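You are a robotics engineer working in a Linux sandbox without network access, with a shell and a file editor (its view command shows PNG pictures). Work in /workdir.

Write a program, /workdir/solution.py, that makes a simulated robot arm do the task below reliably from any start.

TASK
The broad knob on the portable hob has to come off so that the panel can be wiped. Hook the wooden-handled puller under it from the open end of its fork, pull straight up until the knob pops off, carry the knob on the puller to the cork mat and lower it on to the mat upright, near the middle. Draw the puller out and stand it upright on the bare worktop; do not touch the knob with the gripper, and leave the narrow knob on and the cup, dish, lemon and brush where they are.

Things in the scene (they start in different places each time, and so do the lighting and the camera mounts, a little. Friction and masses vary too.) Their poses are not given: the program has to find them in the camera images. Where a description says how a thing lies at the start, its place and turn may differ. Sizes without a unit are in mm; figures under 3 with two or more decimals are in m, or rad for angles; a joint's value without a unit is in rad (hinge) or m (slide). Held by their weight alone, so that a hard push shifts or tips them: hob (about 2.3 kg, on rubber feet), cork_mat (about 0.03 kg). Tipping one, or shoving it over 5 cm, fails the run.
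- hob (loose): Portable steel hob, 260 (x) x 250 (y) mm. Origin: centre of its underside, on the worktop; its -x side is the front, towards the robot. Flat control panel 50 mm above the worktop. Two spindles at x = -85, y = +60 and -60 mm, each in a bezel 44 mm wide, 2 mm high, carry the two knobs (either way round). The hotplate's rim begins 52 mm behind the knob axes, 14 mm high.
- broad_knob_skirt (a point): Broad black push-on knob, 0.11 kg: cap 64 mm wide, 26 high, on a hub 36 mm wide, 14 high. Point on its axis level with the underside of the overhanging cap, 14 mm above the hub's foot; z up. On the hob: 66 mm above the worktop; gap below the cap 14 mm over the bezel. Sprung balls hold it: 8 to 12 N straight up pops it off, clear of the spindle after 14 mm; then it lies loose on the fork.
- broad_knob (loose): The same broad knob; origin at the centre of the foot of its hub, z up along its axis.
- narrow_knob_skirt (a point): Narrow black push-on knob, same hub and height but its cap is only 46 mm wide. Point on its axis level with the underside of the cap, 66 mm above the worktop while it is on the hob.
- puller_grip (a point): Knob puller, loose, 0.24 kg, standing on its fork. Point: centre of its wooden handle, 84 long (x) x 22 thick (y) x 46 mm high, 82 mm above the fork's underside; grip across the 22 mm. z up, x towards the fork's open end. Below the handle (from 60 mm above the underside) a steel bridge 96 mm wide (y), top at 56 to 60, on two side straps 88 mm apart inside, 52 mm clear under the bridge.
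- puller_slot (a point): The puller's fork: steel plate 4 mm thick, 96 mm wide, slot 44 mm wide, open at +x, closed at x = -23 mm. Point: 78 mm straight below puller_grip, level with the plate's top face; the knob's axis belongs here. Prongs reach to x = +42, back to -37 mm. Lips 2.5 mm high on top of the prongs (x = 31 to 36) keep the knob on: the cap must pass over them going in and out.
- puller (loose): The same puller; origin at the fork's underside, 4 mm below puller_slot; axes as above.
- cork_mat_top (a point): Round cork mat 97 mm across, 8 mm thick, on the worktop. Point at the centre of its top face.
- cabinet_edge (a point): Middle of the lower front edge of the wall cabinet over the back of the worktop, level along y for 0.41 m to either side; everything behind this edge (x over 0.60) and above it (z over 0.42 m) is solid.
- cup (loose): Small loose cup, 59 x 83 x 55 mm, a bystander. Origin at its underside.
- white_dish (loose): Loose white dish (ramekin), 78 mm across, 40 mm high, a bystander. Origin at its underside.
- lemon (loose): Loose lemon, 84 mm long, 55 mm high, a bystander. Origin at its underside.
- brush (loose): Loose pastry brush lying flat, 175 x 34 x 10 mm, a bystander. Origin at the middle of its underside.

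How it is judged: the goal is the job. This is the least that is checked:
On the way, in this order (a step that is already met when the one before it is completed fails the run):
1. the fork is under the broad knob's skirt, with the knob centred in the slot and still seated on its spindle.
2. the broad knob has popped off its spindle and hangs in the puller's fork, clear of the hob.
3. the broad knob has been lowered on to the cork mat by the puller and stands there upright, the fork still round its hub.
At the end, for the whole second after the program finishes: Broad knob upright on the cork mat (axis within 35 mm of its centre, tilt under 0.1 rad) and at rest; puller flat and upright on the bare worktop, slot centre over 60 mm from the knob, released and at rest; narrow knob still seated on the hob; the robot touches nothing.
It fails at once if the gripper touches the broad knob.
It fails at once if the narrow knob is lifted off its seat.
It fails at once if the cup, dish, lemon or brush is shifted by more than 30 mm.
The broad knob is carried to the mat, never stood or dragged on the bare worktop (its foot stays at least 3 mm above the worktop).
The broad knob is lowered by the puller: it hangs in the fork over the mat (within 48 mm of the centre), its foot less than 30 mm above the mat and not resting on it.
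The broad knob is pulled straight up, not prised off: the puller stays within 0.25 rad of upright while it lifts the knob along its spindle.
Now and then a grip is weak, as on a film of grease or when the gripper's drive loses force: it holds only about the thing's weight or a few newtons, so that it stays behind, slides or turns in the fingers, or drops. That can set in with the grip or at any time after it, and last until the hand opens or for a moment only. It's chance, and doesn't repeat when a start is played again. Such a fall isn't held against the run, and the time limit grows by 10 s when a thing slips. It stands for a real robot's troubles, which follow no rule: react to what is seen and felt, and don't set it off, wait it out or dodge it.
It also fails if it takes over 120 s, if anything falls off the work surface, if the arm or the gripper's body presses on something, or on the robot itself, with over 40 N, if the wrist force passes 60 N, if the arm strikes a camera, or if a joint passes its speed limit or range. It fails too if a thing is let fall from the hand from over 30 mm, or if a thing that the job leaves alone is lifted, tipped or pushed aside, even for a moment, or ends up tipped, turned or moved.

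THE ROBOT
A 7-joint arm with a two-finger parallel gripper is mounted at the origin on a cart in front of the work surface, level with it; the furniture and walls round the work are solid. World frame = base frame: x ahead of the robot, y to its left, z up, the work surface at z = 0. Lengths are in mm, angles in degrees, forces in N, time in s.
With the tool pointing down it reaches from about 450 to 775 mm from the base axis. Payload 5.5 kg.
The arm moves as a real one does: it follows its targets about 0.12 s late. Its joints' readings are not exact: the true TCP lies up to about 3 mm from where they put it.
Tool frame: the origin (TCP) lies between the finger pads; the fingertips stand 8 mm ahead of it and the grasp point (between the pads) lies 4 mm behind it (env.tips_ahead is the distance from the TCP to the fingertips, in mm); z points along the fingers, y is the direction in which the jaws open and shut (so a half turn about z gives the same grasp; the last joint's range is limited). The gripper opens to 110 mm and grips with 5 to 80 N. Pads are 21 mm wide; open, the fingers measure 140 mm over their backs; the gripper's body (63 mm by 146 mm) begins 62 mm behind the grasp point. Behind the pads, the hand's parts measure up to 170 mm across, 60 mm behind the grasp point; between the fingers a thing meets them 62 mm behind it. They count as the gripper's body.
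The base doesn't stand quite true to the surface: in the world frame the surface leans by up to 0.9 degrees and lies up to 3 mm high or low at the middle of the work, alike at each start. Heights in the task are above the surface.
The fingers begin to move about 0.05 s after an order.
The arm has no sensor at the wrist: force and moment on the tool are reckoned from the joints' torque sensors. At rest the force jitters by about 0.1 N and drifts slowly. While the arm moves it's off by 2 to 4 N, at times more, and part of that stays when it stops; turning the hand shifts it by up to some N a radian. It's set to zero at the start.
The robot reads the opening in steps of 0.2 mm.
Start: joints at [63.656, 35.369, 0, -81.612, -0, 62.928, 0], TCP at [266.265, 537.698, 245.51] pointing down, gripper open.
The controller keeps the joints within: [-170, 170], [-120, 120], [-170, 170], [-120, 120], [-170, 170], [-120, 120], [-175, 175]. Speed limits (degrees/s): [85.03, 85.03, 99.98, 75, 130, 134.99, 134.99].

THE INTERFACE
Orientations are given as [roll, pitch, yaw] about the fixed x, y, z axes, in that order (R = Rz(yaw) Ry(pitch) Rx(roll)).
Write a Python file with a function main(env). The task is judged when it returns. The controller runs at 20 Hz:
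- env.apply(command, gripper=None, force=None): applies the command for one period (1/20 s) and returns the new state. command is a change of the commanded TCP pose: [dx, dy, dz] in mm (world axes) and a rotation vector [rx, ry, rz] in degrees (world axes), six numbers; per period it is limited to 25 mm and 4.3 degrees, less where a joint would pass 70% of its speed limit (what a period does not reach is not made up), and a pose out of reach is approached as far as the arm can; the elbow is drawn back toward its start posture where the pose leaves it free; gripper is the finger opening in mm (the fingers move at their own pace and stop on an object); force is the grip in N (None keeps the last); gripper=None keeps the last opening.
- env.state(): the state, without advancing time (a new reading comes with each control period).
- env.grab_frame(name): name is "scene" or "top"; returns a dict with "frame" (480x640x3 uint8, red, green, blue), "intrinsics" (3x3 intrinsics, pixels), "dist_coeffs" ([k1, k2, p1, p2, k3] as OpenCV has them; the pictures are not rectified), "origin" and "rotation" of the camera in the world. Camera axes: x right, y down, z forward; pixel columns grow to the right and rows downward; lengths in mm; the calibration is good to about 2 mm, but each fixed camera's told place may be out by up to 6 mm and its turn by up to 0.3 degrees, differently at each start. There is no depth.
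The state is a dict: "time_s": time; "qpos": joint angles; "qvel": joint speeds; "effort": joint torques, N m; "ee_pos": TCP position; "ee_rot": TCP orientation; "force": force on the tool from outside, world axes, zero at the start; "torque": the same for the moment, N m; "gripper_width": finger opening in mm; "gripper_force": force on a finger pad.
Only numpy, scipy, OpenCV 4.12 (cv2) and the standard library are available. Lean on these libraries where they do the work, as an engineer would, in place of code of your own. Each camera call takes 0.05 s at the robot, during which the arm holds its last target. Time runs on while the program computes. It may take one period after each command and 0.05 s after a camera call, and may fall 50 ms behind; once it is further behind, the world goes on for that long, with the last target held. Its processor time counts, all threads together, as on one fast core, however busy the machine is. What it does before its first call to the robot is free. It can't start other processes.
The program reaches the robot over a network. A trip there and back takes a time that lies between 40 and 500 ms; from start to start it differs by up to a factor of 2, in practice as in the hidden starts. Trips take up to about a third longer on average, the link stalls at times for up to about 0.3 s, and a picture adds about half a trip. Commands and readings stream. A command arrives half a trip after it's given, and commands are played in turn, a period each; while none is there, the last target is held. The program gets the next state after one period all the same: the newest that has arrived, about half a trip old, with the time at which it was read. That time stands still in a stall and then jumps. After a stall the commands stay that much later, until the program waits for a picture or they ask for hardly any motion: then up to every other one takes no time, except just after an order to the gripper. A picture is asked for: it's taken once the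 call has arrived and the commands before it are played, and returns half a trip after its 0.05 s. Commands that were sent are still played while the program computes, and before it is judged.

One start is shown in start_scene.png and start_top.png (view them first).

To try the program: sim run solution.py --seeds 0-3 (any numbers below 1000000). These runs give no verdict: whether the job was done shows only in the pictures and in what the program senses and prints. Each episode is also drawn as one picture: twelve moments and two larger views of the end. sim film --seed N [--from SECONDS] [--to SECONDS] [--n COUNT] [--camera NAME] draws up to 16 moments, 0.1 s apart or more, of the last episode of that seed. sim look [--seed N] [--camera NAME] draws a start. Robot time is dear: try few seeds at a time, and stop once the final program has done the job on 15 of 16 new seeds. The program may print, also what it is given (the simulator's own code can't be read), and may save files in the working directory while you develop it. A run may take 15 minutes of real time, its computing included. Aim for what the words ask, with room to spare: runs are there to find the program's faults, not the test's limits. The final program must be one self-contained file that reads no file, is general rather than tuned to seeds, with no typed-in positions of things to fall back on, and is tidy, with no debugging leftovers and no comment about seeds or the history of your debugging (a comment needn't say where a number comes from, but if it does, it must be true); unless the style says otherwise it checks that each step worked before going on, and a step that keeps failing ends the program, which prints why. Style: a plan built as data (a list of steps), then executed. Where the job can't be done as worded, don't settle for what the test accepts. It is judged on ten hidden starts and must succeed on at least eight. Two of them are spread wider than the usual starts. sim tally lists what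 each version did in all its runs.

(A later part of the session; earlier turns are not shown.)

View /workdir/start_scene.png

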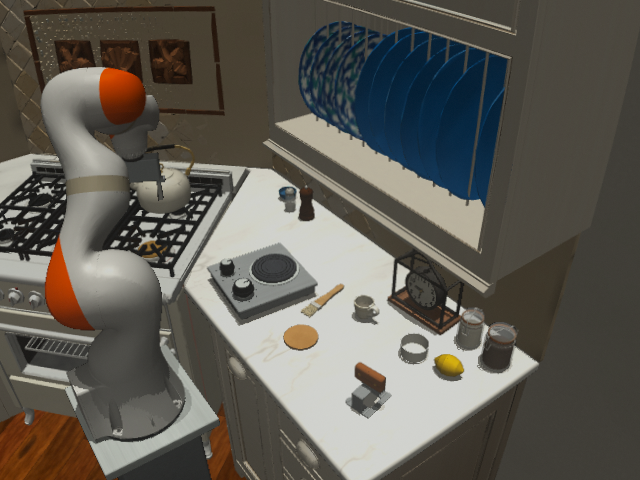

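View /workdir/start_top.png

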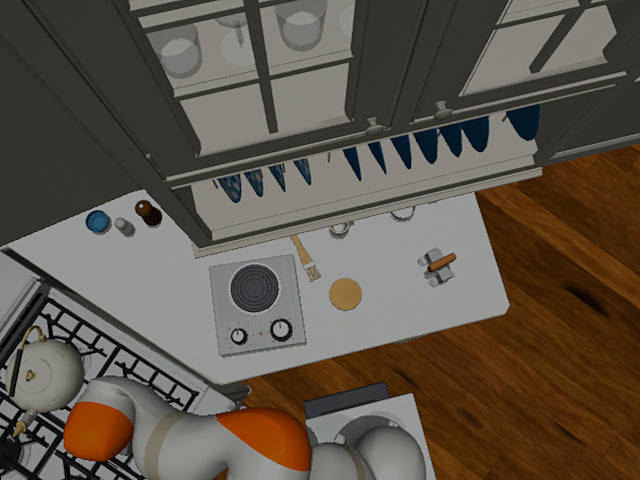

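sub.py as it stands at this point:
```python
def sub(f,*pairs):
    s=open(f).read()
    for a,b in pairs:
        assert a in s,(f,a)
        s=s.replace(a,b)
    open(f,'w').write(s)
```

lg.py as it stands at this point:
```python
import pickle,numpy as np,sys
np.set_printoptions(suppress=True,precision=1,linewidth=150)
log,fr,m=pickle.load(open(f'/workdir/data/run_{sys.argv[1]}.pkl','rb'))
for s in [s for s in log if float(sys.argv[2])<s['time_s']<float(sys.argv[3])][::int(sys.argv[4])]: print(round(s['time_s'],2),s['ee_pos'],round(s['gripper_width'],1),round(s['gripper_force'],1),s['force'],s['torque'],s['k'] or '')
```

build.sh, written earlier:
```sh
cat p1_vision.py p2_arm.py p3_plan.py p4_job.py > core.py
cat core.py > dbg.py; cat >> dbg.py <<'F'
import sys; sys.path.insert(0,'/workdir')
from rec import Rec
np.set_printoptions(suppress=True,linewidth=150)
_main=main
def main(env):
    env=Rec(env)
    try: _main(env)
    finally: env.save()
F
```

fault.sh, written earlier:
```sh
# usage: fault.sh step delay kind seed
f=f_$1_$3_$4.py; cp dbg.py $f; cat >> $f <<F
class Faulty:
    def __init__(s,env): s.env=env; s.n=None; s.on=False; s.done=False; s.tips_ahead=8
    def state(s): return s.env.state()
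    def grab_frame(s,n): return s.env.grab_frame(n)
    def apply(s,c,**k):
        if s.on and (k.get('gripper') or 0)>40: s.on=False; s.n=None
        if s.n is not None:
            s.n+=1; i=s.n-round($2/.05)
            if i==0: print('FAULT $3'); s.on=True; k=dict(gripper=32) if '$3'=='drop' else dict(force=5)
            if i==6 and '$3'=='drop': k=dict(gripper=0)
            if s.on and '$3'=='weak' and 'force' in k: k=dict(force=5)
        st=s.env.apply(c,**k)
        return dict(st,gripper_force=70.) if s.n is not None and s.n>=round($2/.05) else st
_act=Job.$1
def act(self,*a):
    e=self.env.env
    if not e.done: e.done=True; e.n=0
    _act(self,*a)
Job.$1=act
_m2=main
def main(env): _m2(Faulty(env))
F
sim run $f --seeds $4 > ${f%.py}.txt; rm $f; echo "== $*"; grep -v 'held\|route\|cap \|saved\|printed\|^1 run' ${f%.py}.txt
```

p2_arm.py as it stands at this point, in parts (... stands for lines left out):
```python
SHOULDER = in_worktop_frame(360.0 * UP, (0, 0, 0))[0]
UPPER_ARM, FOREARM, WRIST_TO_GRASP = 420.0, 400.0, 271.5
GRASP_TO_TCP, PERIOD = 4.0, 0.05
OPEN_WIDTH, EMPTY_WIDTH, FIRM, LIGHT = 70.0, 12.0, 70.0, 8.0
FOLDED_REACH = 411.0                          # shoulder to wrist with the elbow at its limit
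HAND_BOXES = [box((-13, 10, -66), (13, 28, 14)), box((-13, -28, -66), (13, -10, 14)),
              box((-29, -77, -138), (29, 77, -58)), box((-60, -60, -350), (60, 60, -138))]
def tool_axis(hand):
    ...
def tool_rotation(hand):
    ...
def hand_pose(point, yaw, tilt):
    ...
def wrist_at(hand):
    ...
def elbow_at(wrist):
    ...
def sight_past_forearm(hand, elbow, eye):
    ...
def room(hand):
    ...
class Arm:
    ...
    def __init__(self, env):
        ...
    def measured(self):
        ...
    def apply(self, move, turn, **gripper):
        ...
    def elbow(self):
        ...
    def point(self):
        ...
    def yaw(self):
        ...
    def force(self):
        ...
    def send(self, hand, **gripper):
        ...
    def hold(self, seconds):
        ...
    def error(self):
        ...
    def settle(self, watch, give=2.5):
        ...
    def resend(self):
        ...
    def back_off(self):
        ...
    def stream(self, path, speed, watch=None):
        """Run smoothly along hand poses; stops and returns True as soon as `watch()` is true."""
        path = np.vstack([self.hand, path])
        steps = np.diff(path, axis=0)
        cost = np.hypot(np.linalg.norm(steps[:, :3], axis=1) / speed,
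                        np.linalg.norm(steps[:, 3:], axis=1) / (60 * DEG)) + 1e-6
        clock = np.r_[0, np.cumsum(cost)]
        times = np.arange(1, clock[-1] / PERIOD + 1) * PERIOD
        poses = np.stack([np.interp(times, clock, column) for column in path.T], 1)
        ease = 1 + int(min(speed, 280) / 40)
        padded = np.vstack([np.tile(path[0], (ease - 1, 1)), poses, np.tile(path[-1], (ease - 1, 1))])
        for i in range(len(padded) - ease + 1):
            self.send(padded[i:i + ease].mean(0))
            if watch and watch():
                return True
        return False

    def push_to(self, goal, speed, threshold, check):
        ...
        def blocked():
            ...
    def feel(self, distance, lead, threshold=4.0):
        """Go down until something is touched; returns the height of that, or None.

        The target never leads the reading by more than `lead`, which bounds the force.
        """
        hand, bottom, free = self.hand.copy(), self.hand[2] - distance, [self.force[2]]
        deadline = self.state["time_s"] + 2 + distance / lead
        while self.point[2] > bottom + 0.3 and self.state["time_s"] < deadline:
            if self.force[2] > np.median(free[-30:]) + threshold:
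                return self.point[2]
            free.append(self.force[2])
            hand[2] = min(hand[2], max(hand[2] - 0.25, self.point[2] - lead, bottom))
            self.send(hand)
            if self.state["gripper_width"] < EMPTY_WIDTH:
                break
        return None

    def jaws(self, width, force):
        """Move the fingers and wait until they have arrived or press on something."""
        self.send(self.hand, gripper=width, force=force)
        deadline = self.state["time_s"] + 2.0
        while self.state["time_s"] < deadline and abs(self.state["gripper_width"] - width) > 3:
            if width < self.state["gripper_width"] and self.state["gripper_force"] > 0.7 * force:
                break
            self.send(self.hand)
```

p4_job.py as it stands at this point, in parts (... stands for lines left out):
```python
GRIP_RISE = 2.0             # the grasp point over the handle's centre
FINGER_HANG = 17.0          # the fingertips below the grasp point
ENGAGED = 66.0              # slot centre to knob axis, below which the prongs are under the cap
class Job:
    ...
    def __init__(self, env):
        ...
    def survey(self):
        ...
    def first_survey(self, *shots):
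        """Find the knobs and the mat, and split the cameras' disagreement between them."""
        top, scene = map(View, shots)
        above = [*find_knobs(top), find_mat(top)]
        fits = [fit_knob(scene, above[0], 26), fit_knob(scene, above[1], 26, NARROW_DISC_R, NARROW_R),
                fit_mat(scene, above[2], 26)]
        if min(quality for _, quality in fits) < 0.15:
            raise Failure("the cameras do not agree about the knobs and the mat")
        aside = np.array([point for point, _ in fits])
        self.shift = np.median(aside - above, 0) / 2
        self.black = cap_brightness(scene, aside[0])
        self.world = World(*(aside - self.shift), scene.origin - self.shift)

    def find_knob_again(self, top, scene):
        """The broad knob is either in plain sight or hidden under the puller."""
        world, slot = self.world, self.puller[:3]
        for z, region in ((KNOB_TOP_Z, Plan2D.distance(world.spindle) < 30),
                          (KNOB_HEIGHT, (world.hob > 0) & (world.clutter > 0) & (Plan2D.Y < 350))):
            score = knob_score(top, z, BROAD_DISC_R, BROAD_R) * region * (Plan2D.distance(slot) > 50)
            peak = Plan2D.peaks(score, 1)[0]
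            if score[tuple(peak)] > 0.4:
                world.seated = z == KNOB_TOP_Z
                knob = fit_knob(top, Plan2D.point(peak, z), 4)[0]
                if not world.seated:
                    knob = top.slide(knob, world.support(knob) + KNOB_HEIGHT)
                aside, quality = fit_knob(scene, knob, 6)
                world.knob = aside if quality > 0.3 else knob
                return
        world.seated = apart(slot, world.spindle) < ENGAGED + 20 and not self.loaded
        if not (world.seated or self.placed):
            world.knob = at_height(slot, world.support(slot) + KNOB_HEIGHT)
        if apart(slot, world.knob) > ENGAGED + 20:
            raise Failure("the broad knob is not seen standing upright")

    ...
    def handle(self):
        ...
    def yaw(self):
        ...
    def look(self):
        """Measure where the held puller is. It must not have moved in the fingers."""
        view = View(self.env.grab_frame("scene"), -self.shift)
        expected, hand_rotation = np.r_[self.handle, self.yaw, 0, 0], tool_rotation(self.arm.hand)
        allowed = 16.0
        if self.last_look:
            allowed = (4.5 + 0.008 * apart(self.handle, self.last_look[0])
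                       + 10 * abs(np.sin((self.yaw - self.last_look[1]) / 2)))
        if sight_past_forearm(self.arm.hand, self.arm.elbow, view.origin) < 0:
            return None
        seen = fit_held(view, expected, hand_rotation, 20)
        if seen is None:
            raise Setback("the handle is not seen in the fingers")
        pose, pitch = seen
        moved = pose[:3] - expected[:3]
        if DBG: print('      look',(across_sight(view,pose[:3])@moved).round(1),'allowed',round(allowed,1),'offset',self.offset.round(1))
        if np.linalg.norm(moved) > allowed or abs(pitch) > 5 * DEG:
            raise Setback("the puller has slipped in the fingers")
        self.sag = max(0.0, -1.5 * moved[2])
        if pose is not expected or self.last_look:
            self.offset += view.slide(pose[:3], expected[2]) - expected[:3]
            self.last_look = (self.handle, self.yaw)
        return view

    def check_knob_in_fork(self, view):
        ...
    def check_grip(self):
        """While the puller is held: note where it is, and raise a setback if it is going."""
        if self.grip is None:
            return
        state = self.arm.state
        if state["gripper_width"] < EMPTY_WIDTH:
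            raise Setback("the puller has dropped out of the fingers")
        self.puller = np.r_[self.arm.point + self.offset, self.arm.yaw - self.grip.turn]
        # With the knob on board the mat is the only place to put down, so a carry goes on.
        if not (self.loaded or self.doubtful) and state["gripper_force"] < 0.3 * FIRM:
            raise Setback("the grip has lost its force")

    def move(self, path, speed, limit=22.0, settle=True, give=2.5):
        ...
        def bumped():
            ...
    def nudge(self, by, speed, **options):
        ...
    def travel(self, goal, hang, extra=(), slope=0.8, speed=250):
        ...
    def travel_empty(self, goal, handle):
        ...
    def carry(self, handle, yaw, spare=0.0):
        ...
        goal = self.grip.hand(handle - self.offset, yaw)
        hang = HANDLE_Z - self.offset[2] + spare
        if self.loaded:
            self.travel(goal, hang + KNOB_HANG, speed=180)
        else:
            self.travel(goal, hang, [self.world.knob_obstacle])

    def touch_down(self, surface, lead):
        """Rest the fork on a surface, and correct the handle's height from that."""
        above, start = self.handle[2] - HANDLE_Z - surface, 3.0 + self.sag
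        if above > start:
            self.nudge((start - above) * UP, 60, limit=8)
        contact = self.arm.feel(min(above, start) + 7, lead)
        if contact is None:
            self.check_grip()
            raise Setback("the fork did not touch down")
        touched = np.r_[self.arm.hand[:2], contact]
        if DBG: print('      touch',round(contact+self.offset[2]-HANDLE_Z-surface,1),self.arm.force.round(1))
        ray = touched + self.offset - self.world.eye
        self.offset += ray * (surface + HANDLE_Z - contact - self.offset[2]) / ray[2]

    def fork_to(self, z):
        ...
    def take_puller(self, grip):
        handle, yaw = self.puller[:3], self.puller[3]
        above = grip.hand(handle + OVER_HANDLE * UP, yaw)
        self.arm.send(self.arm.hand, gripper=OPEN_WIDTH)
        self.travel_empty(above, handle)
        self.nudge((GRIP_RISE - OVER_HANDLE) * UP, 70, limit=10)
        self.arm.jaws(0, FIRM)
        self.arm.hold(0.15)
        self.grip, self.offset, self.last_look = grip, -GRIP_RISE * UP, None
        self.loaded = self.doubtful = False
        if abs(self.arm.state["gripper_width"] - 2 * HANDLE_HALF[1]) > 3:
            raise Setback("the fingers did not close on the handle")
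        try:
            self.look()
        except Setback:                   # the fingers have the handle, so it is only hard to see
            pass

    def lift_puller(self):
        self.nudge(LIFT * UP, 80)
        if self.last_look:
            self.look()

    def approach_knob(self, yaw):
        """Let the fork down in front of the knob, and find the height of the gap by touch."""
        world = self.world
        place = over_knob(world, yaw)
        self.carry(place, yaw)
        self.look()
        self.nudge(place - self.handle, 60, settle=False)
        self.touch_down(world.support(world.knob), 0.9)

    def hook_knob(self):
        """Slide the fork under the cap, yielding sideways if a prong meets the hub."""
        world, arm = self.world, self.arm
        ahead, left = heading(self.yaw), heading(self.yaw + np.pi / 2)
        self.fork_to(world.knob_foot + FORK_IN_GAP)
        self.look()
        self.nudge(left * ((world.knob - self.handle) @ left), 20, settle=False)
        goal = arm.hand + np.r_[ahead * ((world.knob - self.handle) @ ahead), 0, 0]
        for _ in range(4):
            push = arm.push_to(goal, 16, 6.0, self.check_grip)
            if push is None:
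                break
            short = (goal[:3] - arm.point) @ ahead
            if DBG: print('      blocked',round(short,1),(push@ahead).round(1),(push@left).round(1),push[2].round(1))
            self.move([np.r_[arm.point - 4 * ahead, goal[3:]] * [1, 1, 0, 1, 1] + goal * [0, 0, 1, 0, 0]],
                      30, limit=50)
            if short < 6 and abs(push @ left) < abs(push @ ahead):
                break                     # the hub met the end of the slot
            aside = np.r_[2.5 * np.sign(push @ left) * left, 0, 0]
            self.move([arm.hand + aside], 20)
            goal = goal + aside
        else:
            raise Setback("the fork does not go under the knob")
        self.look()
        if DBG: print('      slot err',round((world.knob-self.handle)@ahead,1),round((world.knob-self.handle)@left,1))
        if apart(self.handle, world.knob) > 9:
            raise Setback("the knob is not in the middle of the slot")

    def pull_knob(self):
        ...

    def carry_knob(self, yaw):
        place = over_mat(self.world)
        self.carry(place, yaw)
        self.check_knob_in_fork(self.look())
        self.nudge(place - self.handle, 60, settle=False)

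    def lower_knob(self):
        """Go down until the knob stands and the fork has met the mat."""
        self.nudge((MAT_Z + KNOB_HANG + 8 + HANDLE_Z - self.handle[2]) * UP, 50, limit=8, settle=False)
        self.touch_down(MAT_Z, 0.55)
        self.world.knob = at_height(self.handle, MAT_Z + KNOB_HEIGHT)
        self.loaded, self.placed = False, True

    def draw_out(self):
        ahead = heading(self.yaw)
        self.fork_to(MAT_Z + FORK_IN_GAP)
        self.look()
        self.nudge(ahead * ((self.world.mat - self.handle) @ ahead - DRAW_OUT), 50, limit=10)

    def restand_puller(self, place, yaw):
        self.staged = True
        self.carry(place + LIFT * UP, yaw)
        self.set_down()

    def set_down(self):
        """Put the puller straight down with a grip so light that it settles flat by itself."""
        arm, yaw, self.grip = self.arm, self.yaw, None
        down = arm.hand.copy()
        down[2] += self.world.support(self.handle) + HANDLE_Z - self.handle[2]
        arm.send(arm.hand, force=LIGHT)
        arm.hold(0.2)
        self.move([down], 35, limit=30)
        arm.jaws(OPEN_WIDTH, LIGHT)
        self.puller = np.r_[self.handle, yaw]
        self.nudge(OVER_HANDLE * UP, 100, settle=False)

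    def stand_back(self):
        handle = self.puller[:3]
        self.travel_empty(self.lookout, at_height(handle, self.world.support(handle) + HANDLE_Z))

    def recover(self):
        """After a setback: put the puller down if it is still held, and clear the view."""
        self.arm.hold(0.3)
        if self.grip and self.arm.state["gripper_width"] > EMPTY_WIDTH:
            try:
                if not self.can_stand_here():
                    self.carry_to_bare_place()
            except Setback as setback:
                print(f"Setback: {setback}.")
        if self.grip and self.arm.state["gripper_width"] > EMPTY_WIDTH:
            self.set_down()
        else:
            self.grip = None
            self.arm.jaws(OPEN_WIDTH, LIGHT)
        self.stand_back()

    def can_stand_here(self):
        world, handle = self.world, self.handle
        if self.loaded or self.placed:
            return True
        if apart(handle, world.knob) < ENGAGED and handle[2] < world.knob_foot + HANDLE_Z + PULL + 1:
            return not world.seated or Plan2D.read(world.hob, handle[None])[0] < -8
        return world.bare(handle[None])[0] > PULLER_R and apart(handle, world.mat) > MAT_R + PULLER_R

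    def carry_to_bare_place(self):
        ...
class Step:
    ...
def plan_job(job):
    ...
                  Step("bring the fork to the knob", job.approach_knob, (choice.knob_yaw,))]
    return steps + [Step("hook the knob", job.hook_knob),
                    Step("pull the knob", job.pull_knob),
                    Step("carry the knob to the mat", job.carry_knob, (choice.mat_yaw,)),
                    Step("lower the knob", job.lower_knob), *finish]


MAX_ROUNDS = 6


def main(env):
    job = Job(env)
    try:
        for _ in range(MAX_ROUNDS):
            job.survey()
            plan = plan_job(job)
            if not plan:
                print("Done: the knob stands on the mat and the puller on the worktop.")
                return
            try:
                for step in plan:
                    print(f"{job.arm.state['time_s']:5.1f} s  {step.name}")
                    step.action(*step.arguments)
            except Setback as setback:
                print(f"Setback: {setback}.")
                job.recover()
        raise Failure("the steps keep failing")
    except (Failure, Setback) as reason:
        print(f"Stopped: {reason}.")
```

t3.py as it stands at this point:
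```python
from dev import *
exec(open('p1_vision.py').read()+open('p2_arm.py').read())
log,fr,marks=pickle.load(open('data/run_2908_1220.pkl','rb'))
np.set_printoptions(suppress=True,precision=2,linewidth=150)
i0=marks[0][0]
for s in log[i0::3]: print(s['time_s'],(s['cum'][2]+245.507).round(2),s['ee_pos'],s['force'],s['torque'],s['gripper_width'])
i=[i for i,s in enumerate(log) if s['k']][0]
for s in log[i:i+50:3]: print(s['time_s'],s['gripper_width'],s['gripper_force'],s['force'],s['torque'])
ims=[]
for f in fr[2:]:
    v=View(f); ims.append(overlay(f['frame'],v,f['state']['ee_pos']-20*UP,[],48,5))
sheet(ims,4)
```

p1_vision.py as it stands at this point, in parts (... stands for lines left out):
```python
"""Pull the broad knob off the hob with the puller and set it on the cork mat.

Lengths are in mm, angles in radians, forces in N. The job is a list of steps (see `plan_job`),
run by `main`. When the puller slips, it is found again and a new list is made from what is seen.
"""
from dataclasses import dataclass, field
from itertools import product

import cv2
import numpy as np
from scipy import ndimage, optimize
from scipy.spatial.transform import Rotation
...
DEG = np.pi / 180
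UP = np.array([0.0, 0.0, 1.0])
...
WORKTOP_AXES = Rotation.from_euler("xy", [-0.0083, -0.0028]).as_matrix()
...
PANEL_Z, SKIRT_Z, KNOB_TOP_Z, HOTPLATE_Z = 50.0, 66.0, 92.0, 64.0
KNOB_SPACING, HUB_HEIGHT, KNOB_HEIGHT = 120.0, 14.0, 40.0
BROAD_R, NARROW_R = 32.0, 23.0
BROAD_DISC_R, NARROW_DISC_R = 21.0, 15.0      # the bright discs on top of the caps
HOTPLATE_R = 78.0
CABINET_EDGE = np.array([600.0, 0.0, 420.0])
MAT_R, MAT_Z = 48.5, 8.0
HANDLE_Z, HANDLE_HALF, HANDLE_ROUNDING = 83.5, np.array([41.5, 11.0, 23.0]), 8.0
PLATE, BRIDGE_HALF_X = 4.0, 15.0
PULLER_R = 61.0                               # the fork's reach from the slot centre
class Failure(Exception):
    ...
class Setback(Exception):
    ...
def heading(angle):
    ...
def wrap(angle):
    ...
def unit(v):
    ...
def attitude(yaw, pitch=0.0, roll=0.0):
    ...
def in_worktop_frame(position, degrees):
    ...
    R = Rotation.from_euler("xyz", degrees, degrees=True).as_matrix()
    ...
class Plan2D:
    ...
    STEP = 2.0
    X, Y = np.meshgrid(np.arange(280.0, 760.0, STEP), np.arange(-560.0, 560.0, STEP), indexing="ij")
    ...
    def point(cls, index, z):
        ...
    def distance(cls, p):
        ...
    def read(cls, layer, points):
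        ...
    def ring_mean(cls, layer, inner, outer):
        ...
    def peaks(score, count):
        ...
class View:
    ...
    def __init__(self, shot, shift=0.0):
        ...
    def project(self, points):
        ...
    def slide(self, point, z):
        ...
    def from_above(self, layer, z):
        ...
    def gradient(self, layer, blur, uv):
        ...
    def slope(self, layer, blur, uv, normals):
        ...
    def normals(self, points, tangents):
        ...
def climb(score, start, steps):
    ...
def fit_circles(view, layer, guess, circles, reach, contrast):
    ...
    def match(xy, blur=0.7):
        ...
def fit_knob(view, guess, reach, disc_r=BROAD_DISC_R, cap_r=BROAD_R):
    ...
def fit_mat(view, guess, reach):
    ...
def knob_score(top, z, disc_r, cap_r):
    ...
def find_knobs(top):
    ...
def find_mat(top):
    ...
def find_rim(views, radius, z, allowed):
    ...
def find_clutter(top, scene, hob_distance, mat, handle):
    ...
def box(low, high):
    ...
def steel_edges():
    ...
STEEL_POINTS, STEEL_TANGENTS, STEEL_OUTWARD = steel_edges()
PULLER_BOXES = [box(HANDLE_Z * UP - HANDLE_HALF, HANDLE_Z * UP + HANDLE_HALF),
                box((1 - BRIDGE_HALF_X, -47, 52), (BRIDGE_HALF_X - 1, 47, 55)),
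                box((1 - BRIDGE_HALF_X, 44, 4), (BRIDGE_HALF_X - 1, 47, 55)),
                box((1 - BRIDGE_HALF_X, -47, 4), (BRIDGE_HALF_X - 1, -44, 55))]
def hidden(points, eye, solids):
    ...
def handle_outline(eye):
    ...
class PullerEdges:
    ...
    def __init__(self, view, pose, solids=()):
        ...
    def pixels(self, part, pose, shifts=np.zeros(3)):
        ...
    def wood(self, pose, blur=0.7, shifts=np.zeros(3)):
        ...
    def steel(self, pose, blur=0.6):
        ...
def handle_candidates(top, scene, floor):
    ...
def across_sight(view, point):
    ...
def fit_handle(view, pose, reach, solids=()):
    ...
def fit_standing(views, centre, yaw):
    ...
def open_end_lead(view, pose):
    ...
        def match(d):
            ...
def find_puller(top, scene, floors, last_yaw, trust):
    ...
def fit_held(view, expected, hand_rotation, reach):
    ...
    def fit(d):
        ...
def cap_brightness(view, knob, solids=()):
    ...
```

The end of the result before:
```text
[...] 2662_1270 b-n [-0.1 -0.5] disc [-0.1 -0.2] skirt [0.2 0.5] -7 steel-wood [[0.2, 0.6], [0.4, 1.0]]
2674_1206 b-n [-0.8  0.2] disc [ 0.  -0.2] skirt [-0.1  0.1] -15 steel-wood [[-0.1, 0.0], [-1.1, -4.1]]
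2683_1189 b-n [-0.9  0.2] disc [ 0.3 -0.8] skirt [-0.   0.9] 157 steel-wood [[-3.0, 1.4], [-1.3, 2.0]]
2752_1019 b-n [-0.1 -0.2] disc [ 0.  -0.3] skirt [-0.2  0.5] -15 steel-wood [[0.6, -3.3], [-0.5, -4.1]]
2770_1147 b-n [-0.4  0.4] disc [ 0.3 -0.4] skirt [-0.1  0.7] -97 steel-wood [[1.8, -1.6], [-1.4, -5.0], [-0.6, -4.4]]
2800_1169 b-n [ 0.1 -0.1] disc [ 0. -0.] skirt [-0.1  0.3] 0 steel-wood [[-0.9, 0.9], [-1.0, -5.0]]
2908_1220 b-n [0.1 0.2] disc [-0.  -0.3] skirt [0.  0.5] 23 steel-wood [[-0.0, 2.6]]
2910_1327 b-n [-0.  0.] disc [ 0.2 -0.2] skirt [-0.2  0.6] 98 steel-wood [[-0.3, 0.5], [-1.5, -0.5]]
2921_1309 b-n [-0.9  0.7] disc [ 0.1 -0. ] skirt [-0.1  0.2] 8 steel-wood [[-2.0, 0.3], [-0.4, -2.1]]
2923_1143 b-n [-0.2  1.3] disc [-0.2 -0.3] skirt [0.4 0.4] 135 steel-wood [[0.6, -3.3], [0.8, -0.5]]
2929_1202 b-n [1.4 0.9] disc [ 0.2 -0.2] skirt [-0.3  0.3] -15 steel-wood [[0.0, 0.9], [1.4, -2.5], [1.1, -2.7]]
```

```bash
cd /workdir; python3 - <<'E'
from sub import sub
sub('p2_arm.py',
('''        path = np.vstack([self.hand, path])
''','''        path, self.trail = np.vstack([self.hand, path]), []
'''),
('''    def jaws(self''','''    def soften(self):
        """Grip so lightly that the handle slides in the fingers before the force gets high."""
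        self.send(self.hand, force=LIGHT)
        deadline = self.state["time_s"] + 1.0
        while self.state["gripper_force"] > 1.5 * LIGHT and self.state["time_s"] < deadline:
            self.send(self.hand)

    @property
    def empty(self):
        return self.state["gripper_width"] < EMPTY_WIDTH

    def jaws(self'''),
('''            if self.state["gripper_width"] < EMPTY_WIDTH:
                break''','''            if self.empty:
                break'''))
s=open('p4_job.py').read()
def cut(a,b,new):
    global s
    i=s.index(a); j=s.index(b,i); s=s[:i]+new+s[j:]
cut("    def lower_knob","    def draw_out",'''    def lower_knob(self):
        """Go down with a light grip until the knob stands and the fork lies flat on the mat."""
        arm, before = self.arm, self.arm.force[2]
        arm.soften()
        self.nudge((MAT_Z + HANDLE_Z - 2.5 - self.handle[2]) * UP, 20, limit=35)
        self.world.knob = at_height(self.handle, MAT_Z + KNOB_HEIGHT)
        self.placed = True
        arm.hold(0.2)
        if DBG: print('      mat force',round(arm.force[2]-before,1))
        if arm.force[2] < before + 5:
            raise Setback("the fork is not felt to rest on the mat")
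        self.offset[2] = MAT_Z + HANDLE_Z - arm.point[2]
        arm.jaws(0, FIRM)
        self.loaded = False

''')
cut("    def set_down","    def stand_back",'''    def set_down(self):
        """Put the puller straight down with a grip so light that it settles flat by itself."""
        arm = self.arm
        if not arm.empty:
            drop = self.handle[2] - HANDLE_Z - self.world.support(self.handle) - max(self.sag - 4, 0)
            arm.soften()
            before = arm.force[2]
            arm.stream([arm.hand - np.r_[max(drop, 0) * UP, 0, 0]], 25,
                       lambda: arm.empty or arm.force[2] > before + 25)
            self.puller = np.r_[self.handle, self.yaw]
            arm.hold(0.2)
        self.let_go()

    def let_go(self):
        self.grip = None
        self.arm.jaws(OPEN_WIDTH, LIGHT)
        if self.arm.state["gripper_width"] < OPEN_WIDTH - 10:
            raise Setback("the fingers do not open")

''')
cut("    def recover","    def can_stand_here","")
cut("MAX_ROUNDS =",'    except (Failure','''def plan_recovery(job):
    """After a setback: put the puller down if it is still held, and clear the view."""
    job.arm.hold(0.3)
    if job.grip is None or job.arm.empty:
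        steps = [Step("open the hand", job.let_go)]
    else:
        steps = [Step("put the puller down", job.set_down)]
        if not job.can_stand_here():
            steps.insert(0, Step("carry the puller to a bare place", job.carry_to_bare_place))
    return steps + [Step("stand back", job.stand_back)]


def execute(job, plan):
    """Run the steps in turn; False if one of them did not work."""
    try:
        for step in plan:
            print(f"{job.arm.state['time_s']:5.1f} s  {step.name}")
            step.action(*step.arguments)
    except Setback as setback:
        print(f"Setback: {setback}.")
        return False
    return True


MAX_SETBACKS, MAX_PLANS = 4, 12


def main(env):
    job, setbacks, on_course = Job(env), 0, True
    try:
        for _ in range(MAX_PLANS):
            if on_course:
                job.survey()
                plan = plan_job(job)
            else:
                plan = plan_recovery(job)
            if not plan:
                print("Done: the knob stands on the mat and the puller on the worktop.")
                return
            if on_course and setbacks >= MAX_SETBACKS:
                break
            on_course = execute(job, plan)
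            setbacks += not on_course
        raise Failure("the steps keep failing")
''')
open('p4_job.py','w').write(s)
sub('p4_job.py',
("except (Failure, Setback) as reason","except Failure as reason"),
('''        state = self.arm.state
        if state["gripper_width"] < EMPTY_WIDTH:''','''        if self.arm.empty:'''),
('and state["gripper_force"] < 0.3','and self.arm.state["gripper_force"] < 0.3'),
('''            raise Setback("the handle is not seen''','''            self.sag = 18.0
            raise Setback("the handle is not seen'''),
('''        if np.linalg.norm(moved) > allowed''','''        self.sag = max(0.0, -1.5 * moved[2])
        if np.linalg.norm(moved) > allowed'''),
('''fingers")
        self.sag = max(0.0, -1.5 * moved[2])
''','''fingers")
'''),
('''        try:
            self.look()
        except Setback:                   # the fingers have the handle, so it is only hard to see
            pass
''','''        with suppress(Setback):           # the fingers have the handle, even if it is hard to see
            self.look()
        self.sag = 0.0
'''),
("3.0 + self.sag","4.5 + self.sag"),
("def touch_down(self, surface, lead):","def touch_down(self, surface):"),
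("+ 7, lead)","+ 7, lead=1.0)"),
("world.support(world.knob), 0.9)","world.support(world.knob))"),
("16, 6.0, self.check_grip","16, 7.0, self.check_grip"),
('''            self.move([np.r_[arm.point - 4 * ahead, goal[3:]] * [1, 1, 0, 1, 1] + goal * [0, 0, 1, 0, 0]],
                      30, limit=50)
''','''            self.move([goal - np.r_[(short + 4) * ahead, 0, 0]], 30, limit=50)
'''),
('''            aside = np.r_[2.5 * np.sign(push @ left) * left, 0, 0]
            self.move([arm.hand + aside], 20)
            goal = goal + aside
''','''            aside = np.r_[np.clip(push @ left / 2, -3, 3) * left, 0, 0]
            self.move([arm.hand + aside], 20)
            goal = goal + aside
'''),
('''        self.shift = np.median(aside - above, 0) / 2
        self.black = cap_brightness(scene, aside[0])
        self.world = World(*(aside - self.shift), scene.origin - self.shift)
''','''        self.shift = (aside - above)[:2].mean(0) / 2
        self.black = cap_brightness(scene, aside[0])
        self.world = World(above[0] + self.shift, above[1] + self.shift, aside[2] - self.shift,
                           scene.origin - self.shift)
'''),
('''                aside, quality = fit_knob(scene, knob, 6)
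                world.knob = aside if quality > 0.3 else knob
''','''                world.knob = knob
'''),
("            raise Failure(\"the broad knob is not seen standing upright\")","            raise Failure(\"the broad knob is not seen standing upright\")"),
('''        self.carry(place + LIFT * UP, yaw)
''','''        self.carry(place + LIFT * UP, yaw)
        if self.last_look:
            self.look()
'''))
sub('p1_vision.py',("from dataclasses","from contextlib import suppress\nfrom dataclasses"))
E
sh build.sh; sed -n '/def travel(/,/def travel_empty/p' p4_job.py
```

```text
    def travel(self, goal, hang, extra=(), slope=0.8, speed=250):
        path, spare = route(self.world, self.arm.hand, goal, hang, extra, slope)
        if DBG: print('      route room',round(spare),'z',path[:,2].max().round())
        if spare < min(0, room(self.arm.hand) - 2):
            raise Failure("no path keeps the arm clear of the cabinet and within its reach")
        if path[0, 2] > self.arm.hand[2] + 3:
            self.move(path[:1], 100, settle=False)
        self.move(path, speed, settle=False)
        self.move([goal], 100, give=0)

    def travel_empty(self, goal, handle):
```

```bash
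cd /workdir; python3 - <<'E'
from sub import sub
sub('fault.sh',("if '$3'=='drop' else","if '$3' in('drop','lose') else"),("'$3'!='drop' and","'$3' in('weak','drive') and"),
("        return dict(st,gripper_force=70.) if","        if s.on and '$3'=='lose' and i>7: return dict(st,gripper_width=0.)\n        return dict(st,gripper_force=70.) if '$3'!='drop' and"))
sub('p4_job.py',("min(0, room(self.arm.hand) - 2)","min(0, room(self.arm.hand)) - 3"))
E
sh build.sh
sh fault.sh pull_knob 2.1 drop 9 >r1 & sh fault.sh lower_knob 0.1 drop 3 > r2 & sh fault.sh draw_out 1.8 lose 10 > r3 & sh fault.sh carry_knob 0.9 lose 12 > r4 & wait;  cat r1 r2 r3 r4| grep -v '  look\|lead'
```

```text
== pull_knob 2.1 drop 9
seed 9: ran (81.31 s, 2.66 s of it while the program computed)
  peaks (forces smoothed over 0.04 s; joint_speed as a share of its limit): {'wrist_N': 54.19, 'joint_speed': 0.66}
       puller [[446.71, -280.27, 83.5, 0.51], [446.07, -285.83, 83.5, 0.52]] knob [562.8 345.7  92. ] True mat [457. -88.   8.]
       choice 3.141592653589793 -20 -7 -82 room 29
      0.0 s  take the puller
      9.1 s  lift the puller
     10.4 s  bring the fork to the knob
    Setback: the fork did not touch down.
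     24.9 s  carry the puller to a bare place
     27.9 s  put the puller down
     30.5 s  stand back
       puller [[426.51, 372.36, 83.5, 0.01], [425.3, 372.68, 83.5, 0.03]] knob [562.8 345.7  92. ] True mat [457. -88.   8.]
       choice 0.0 20 -7 -82 room 29
     34.3 s  take the puller
     40.8 s  lift the puller
     42.1 s  bring the fork to the knob
          touch 0.3 [-3.3 -2.9  2.7]
     48.3 s  hook the knob
          slot err 0.4 -0.5
     54.5 s  pull the knob
    FAULT drop
    Setback: the grip has lost its force.
     57.6 s  put the puller down
    Setback: the fingers do not open.
     61.2 s  open the hand
    Setback: the fingers do not open.
     63.6 s  open the hand
    Setback: the fingers do not open.
     66.0 s  open the hand
    Setback: the fingers do not open.
     68.3 s  open the hand
    Setback: the fingers do not open.
     70.7 s  open the hand
    Setback: the fingers do not open.
     73.0 s  open the hand
    Setback: the fingers do not open.
     75.4 s  open the hand
    Setback: the fingers do not open.
     77.7 s  open the hand
    Setback: the fingers do not open.
    Stopped: the steps keep failing.
seed 9 drawn, picture: /workdir/pics/film_40_9.png
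== lower_knob 0.1 drop 3
seed 3: ran (64.3 s, 3.15 s of it while the program computed)
  peaks (forces smoothed over 0.04 s; joint_speed as a share of its limit): {'wrist_N': 16.72, 'joint_speed': 0.44}
       puller [[481.55, -335.64, 83.5, 3.94], [482.81, -331.57, 83.5, 3.97]] knob [562.5 204.1  92. ] True mat [ 476. -103.    8.]
       choice 0.0 -45 135 105 room 18
      0.0 s  take the puller
      8.8 s  lift the puller
      9.9 s  bring the fork to the knob
          touch -0.8 [-2.1 -1.2  1. ]
     21.5 s  hook the knob
          slot err -0.2 0.2
     27.5 s  pull the knob
     30.4 s  carry the knob to the mat
     34.4 s  lower the knob
    FAULT drop
          mat force 20.3
     37.1 s  draw the puller out
    Setback: the puller has slipped in the fingers.
     38.3 s  put the puller down
     39.4 s  stand back
       puller [[473.87, -99.21, 91.5, 1.83], [474.41, -97.85, 91.5, 1.83]] knob [ 476.  -103.4   48. ] False mat [ 476. -103.    8.]
     43.4 s  take the puller
     50.8 s  draw the puller out
     54.7 s  stand the puller
     56.1 s  stand back
       puller [[503.64, -212.68, 83.5, 1.84], [504.83, -209.7, 83.5, 1.8]] knob [ 476.3 -101.3   48. ] False mat [ 476. -102.    8.]
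    Done: the knob stands on the mat and the puller on the worktop.
seed 3 drawn, picture: /workdir/pics/film_38_3.png
== draw_out 1.8 lose 10
seed 10: ran (64.72 s, 3.06 s of it while the program computed)
  peaks (forces smoothed over 0.04 s; joint_speed as a share of its limit): {'wrist_N': 18.42, 'joint_speed': 0.45}
       puller [[505.65, -327.51, 83.5, 0.19], [505.09, -332.89, 83.5, 0.2]] knob [456.5 235.6  92. ] True mat [ 505. -140.    8.]
       choice 0.0 5 0.0 30 room 26
      0.0 s  take the puller
      8.6 s  lift the puller
     10.2 s  bring the fork to the knob
          touch -0.0 [-0.4  0.4  3.2]
     18.7 s  hook the knob
          slot err 0.1 -0.6
     25.2 s  pull the knob
     28.5 s  carry the knob to the mat
     33.1 s  lower the knob
          mat force 21.9
     36.2 s  draw the puller out
    FAULT lose
    Setback: the puller has dropped out of the fingers.
     39.3 s  open the hand
     39.9 s  stand back
       puller [[440.39, -173.8, 83.5, 0.56], [442.05, -173.84, 83.5, 0.59]] knob [ 504.7 -135.7   48. ] False mat [ 505. -140.    8.]
     44.1 s  take the puller
     51.6 s  draw the puller out
     55.0 s  stand the puller
     56.8 s  stand back
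       puller [[415.62, -187.07, 83.5, 0.58], [415.4, -190.88, 83.5, 0.57]] knob [ 504.7 -135.7   48. ] False mat [ 505. -137.    8.]
    Done: the knob stands on the mat and the puller on the worktop.
seed 10 drawn, picture: /workdir/pics/film_37_10.png
== carry_knob 0.9 lose 12
seed 12: ran (48.79 s, 3.62 s of it while the program computed)
  peaks (forces smoothed over 0.04 s; joint_speed as a share of its limit): {'wrist_N': 15.45, 'joint_speed': 0.68}
       puller [[511.68, -295.5, 83.5, 0.43], [514.61, -292.6, 83.5, 0.45]] knob [500.5 215.2  92. ] True mat [552. -66.   8.]
       choice 0.0 20 -15 -52 room 22
      0.0 s  take the puller
      7.8 s  lift the puller
    Setback: the grip has lost its force.
      8.5 s  put the puller down
      9.3 s  stand back
       puller [[510.83, -293.67, 83.5, 0.44], [513.39, -290.7, 83.5, 0.46]] knob [500.5 215.2  92. ] True mat [552. -66.   8.]
       choice 0.0 20 -15 -52 room 22
     14.1 s  take the puller
     21.8 s  lift the puller
     22.9 s  bring the fork to the knob
          touch -0.2 [-1.8  2.5  1.9]
     31.3 s  hook the knob
          slot err 1.7 0.8
     37.3 s  pull the knob
     40.1 s  carry the knob to the mat
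    FAULT lose
    Setback: the puller has dropped out of the fingers.
     42.1 s  open the hand
     42.6 s  stand back
    Stopped: the puller is not seen standing upright.
seed 12 drawn, picture: /workdir/pics/film_39_12.png
```

```bash
cd /workdir; python3 lg.py 2650_1158 56 62 2; echo; python3 lg.py 2650_1158 16 26 6; grep 'look\|held' f_pull_knob_drop_9.txt | head -8; grep 'look\|held' f_lower_knob_drop_3.txt | tail -8
```

View /workdir/pics/film_39_12.png

```text
56.02 [563.1 336.6 145. ] 21.8 69.8 [ -4.2  -2.7 -12.4] [ 0.4  1.1 -0.4] 
56.12 [563.4 336.8 146.9] 21.8 69.8 [-2.7 -1.7 -4. ] [ 0.3  0.5 -0.3] 
56.22 [563.5 336.9 148.4] 21.8 69.8 [-2.7 -2.2 -4. ] [ 0.4  0.6 -0.3] 
56.32 [563.5 336.9 149.8] 21.8 69.8 [-3.5 -3.4 -3.7] [ 0.4  0.5 -0.4] 
56.42 [563.5 336.9 151.2] 21.8 69.8 [-3.  -2.5 -5.7] [ 0.4  0.6 -0.3] 
56.52 [563.5 336.9 152.5] 21.8 69.8 [-2.9 -2.9 -5.9] [ 0.4  0.6 -0.4] 
56.62 [563.5 336.9 153.9] 21.8 69.8 [-3.6 -2.8 -6. ] [ 0.4  0.6 -0.4] 
56.72 [563.5 336.9 155.3] 21.8 69.8 [-4.  -2.9 -5.9] [ 0.4  0.6 -0.4] 
56.82 [563.5 336.9 156.7] 21.8 69.8 [-3.8 -2.7 -5.9] [ 0.4  0.6 -0.4] 
56.92 [563.5 336.9 158.1] 21.8 69.8 [-2.5 -3.6 -5.8] [ 0.5  0.7 -0.3] 
57.02 [563.5 337.  159.5] 21.8 69.8 [-3.2 -2.9 -5.6] [ 0.4  0.6 -0.3] 
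57.12 [563.5 337.  160.9] 21.8 69.8 [-2.9 -3.  -4.5] [ 0.4  0.6 -0.4] 
57.22 [563.4 337.  162.3] 21.8 69.8 [-2.9 -3.2 -4.3] [ 0.4  0.6 -0.4] 
57.32 [563.5 337.  163.8] 28.3 0.0 [-2.4 -3.3 -0.4] [ 0.3  0.4 -0.3] 
57.42 [563.6 337.1 165.1] 31.5 0.0 [-3.  -3.4 -0.6] [ 0.3  0.4 -0.4] 
57.52 [563.6 337.1 165.4] 31.9 0.0 [-3.2 -3.5 -0.4] [ 0.3  0.3 -0.4] 
57.62 [563.6 337.1 165.5] 20.6 41.0 [-2.2 -2.6  3.5] [ 0.1  0.1 -0.5] {'force': 8.0}
57.72 [564.9 339.4 167.5] 3.6 22.6 [-6.3 19.6 46.5] [ 3.8 -1.8  0.9] 
57.82 [564.9 339.8 167.8] 0.5 20.3 [-3.8 15.5 38. ] [ 3.3 -1.8  0.7] 
57.92 [564.9 339.8 167.8] 0.5 20.2 [-3.7 15.4 37.7] [ 3.3 -1.8  0.8] 
58.02 [564.9 339.8 167.8] 0.5 20.2 [-3.5 15.5 37.7] [ 3.3 -1.8  0.7] 
58.12 [564.9 339.8 167.8] 0.5 20.2 [-3.5 15.5 37.7] [ 3.3 -1.8  0.7] 
58.22 [564.9 339.8 167.8] 0.5 20.2 [-3.8 15.3 37.6] [ 3.3 -1.8  0.7] 
58.32 [564.9 339.8 167.8] 0.5 20.2 [-3.6 15.5 37.9] [ 3.3 -1.8  0.8] 
58.42 [564.9 339.8 167.8] 0.5 20.2 [-3.6 15.6 37.7] [ 3.3 -1.8  0.7] 
58.52 [564.9 339.8 167.8] 0.5 20.2 [-3.7 15.4 37.9] [ 3.3 -1.8  0.8] 
58.62 [564.9 339.8 167.8] 0.5 20.2 [-3.8 15.4 37.6] [ 3.3 -1.8  0.7] 
58.72 [564.9 339.8 167.8] 0.5 20.2 [-3.7 15.4 37.8] [ 3.3 -1.8  0.8] 
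58.82 [564.9 339.8 167.8] 0.5 20.2 [-3.8 15.5 37.8] [ 3.3 -1.8  0.8] 
58.92 [564.9 339.8 167.7] 0.5 21.1 [-3.9 15.9 39.9] [ 3.4 -1.9  0.8] {'gripper': 70.0, 'force': 8.0}
59.02 [565.1 340.2 167.3] 0.5 24.9 [-5.4 19.5 46.6] [ 4.  -2.1  1. ] 
59.12 [565.2 340.4 167.1] 0.5 25.2 [-5.6 19.5 47. ] [ 4.1 -2.1  1. ] 
59.22 [565.2 340.5 167.1] 0.5 25.3 [-5.3 19.8 47.2] [ 4.1 -2.1  1. ] 
59.32 [565.2 340.5 167.1] 0.5 25.3 [-5.4 19.9 47.1] [ 4.1 -2.1  1. ] 
59.42 [565.2 340.5 167.1] 0.5 25.3 [-5.4 19.7 47.2] [ 4.1 -2.1  1. ] 
59.52 [565.2 340.5 167.1] 0.5 25.3 [-5.6 19.9 47.3] [ 4.1 -2.1  1. ] 
59.62 [565.2 340.5 167.1] 0.5 25.3 [-5.6 19.8 47.4] [ 4.1 -2.1  1. ] 
59.72 [565.2 340.5 167.1] 0.5 25.3 [-5.5 19.8 47.3] [ 4.1 -2.1  1. ] 
59.82 [565.2 340.5 167.1] 0.5 25.3 [-5.4 19.8 47.2] [ 4.1 -2.1  1. ] 
59.92 [565.2 340.4 167.1] 0.5 25.3 [-5.6 19.9 47.4] [ 4.1 -2.1  1. ] 
60.02 [565.2 340.5 167.1] 0.5 25.3 [-5.4 20.  47.1] [ 4.1 -2.1  1. ] 
60.12 [565.2 340.5 167.1] 0.5 25.3 [-5.5 19.9 47.1] [ 4.1 -2.1  1. ] 
60.22 [565.2 340.5 167.1] 0.5 25.3 [-5.5 19.9 47.2] [ 4.1 -2.1  1. ] 
60.32 [565.2 340.5 167.1] 0.5 25.3 [-5.5 19.8 47.4] [ 4.1 -2.1  1. ] 
60.42 [565.2 340.4 167.1] 0.5 25.3 [-5.6 19.9 47.3] [ 4.1 -2.1  1. ] 
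60.52 [565.2 340.5 167.1] 0.5 25.3 [-5.6 19.8 47.1] [ 4.1 -2.1  1. ] 
60.62 [565.2 340.5 167.1] 0.5 25.3 [-5.4 19.8 47.1] [ 4.1 -2.1  1. ] 
60.72 [565.2 340.5 167.1] 0.5 25.3 [-5.4 20.  47.2] [ 4.1 -2.1  1. ] 
60.82 [565.2 340.5 167.1] 0.5 25.3 [-5.6 20.  47.4] [ 4.1 -2.1  1. ] 
60.92 [565.2 340.5 167.1] 0.5 25.3 [-5.5 19.9 47.5] [ 4.1 -2.1  1. ] 
61.02 [565.2 340.5 167.1] 0.5 25.3 [-5.6 19.8 47.4] [ 4.1 -2.1  1. ] 
61.12 [565.2 340.5 167.1] 0.5 25.3 [-5.4 19.9 47.4] [ 4.1 -2.1  1. ] 
61.22 [565.2 340.5 167.1] 0.5 25.3 [-5.6 20.  47.3] [ 4.1 -2.1  1. ] 
61.32 [565.2 340.5 167.1] 0.5 25.3 [-5.6 20.  47.3] [ 4.1 -2.1  1. ] 
61.42 [565.2 340.4 167.1] 0.5 25.3 [-5.6 19.9 47.2] [ 4.1 -2.1  1. ] 
61.52 [565.2 340.5 167.1] 0.5 25.3 [-5.5 20.  47.3] [ 4.1 -2.1  1. ] 
61.62 [565.2 340.5 167.1] 0.5 25.3 [-5.4 19.8 47.3] [ 4.1 -2.1  1. ] 
61.72 [565.2 340.5 167.1] 0.5 25.3 [-5.5 19.9 47.3] [ 4.1 -2.1  1. ] 
61.82 [565.2 340.5 167.1] 0.5 25.3 [-5.5 20.  47.2] [ 4.1 -2.1  1. ] 
61.92 [565.2 340.5 167.1] 0.5 25.3 [-5.5 19.8 47.3] [ 4.1 -2.1  1. ] 

16.02 [451.8 186.5 153.8] 21.8 32.0 [-1.9 -1.1 -4. ] [0.5 0.1 0.1] 
16.32 [468.  210.7 173. ] 21.8 32.0 [-1.1  1.  -3.6] [0.4 0.3 0.1] 
16.62 [481.4 240.  184.8] 21.8 32.0 [-1.4  2.5 -3.9] [0.2 0.3 0.2] 
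16.93 [490.5 274.6 185.3] 21.8 32.0 [-1.5  2.9 -2.5] [0.3 0.5 0.1] 
17.23 [493.1 312.4 185. ] 21.8 32.0 [-3.   2.  -3.7] [0.1 0.5 0.2] 
17.52 [491.9 346.8 184.7] 21.8 32.0 [-3.3  3.2 -2.9] [0.1 0.6 0.1] 
18.32 [491.5 355.2 184.7] 21.8 32.0 [-3.8  3.1 -1.8] [0.1 0.6 0.1] 
18.62 [491.4 354.2 184.7] 21.8 32.0 [-3.3  5.  -3. ] [0.1 0.5 0. ] 
18.92 [490.7 346.3 181.9] 21.8 32.0 [-4.1  3.2 -1.5] [0.1 0.6 0.1] 
19.22 [490.7 346.  164.6] 21.8 32.0 [-2.   3.3 -3.3] [-0.   0.5 -0.1] 
19.52 [490.7 345.9 146.6] 21.8 32.0 [-3.   2.7 -2.5] [0.  0.6 0. ] 
19.82 [490.7 345.7 133.6] 21.8 32.0 [-3.2  2.7 -3.2] [0.  0.6 0. ] 
20.12 [490.7 345.7 133.2] 21.8 32.0 [-3.4  2.8 -3.2] [-0.   0.5  0. ] 
20.42 [490.7 345.7 132.2] 21.8 32.0 [-4.   3.5 -3. ] [-0.   0.5  0.1] 
20.72 [490.7 345.7 131.4] 21.8 32.0 [-3.1  3.2 -2.8] [-0.   0.5 -0. ] 
21.02 [490.8 345.7 130.7] 21.8 32.0 [-2.9  3.  -2.8] [0.  0.6 0. ] 
21.32 [490.7 345.7 129.8] 21.8 32.0 [-3.3  3.3 -3.4] [-0.   0.5  0. ] 
21.62 [490.8 345.8 129.1] 21.8 32.0 [-3.7  3.8 -0.3] [ 0.   0.4 -0. ] 
21.92 [490.8 345.8 128.3] 21.8 32.0 [-4.2  4.3  0. ] [ 0.1  0.3 -0. ] 
22.22 [490.9 345.8 127.7] 21.8 32.0 [-4.3  4.6  0.5] [ 0.1  0.3 -0. ] 
22.52 [490.9 345.8 127. ] 21.8 32.0 [-3.9  4.3  0.4] [ 0.1  0.3 -0. ] 
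22.82 [490.9 345.8 126.3] 21.8 32.0 [-4.   3.7  1. ] [0.1 0.3 0. ] 
23.12 [490.9 345.8 125.6] 21.8 32.0 [-4.9  3.7  1.2] [0.1 0.4 0. ] 
23.42 [490.9 345.8 124.9] 21.8 32.0 [-4.7  4.4  1.2] [ 0.1  0.4 -0. ] 
23.72 [490.9 345.8 124.2] 21.8 32.0 [-4.3  3.6  1.1] [0.1 0.4 0. ] 
24.02 [490.9 345.8 123.5] 21.8 32.0 [-4.6  3.2  1.6] [0.1 0.4 0.1] 
24.32 [490.9 345.8 122.8] 21.8 32.0 [-4.5  3.2  1.4] [0.1 0.4 0. ] 
24.62 [490.9 345.8 122.1] 21.8 32.0 [-4.2  2.8  1.1] [0.1 0.4 0. ] 
24.92 [490.9 345.8 121.9] 21.8 32.0 [-4.   3.2  1.8] [0.1 0.4 0. ] 
25.22 [490.8 345.7 122. ] 21.8 32.0 [-3.4  3.7 -0.6] [0.2 0.4 0.1] 
25.52 [490.7 345.8 142. ] 21.8 32.0 [-3.2  2.5 -3.3] [-0.   0.5  0.1] 
25.82 [490.7 346.1 171.9] 21.8 32.0 [-4.9  2.6 -3.9] [-0.1  0.4  0.2] 
          held 25 0.68 pitch 1.5 gain 1.3 103
          look [-2.7  0. ] allowed 16.0 offset [-0. -0. -2.]
          held 26 0.68 pitch 0.7 gain 0.4 106
          look [-0.1 -0.1] allowed 4.5 offset [-2.1  1.7 -2. ]
          held 46 0.66 pitch 0.7 gain 0.3 113
          look [-2.8  4.5] allowed 12.8 offset [-2.3  1.7 -2. ]
          held 46 0.64 pitch 0.8 gain 1.4 106
          look [-3.8  4.6] allowed 16.0 offset [-0. -0. -2.]
          held 46 0.66 pitch 0.8 gain 0.4 105
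          look [0.3 0.9] allowed 9.6 offset [-2.2 -6.  -1.2]
          held 46 0.63 pitch -1.8 gain 1.0 95
          look [-4.5  2.4] allowed 4.5 offset [-1.2 -5.   0.8]
          held 43 0.6 pitch -1.8 gain 2.2 84
          look [ 0.3 -3. ] allowed 16.0 offset [-0. -0. -2.]
          held 43 0.6 pitch -0.9 gain 0.4 83
          look [ 0.1 -0.2] allowed 4.5 offset [-2.2 -3.9 -2. ]
```

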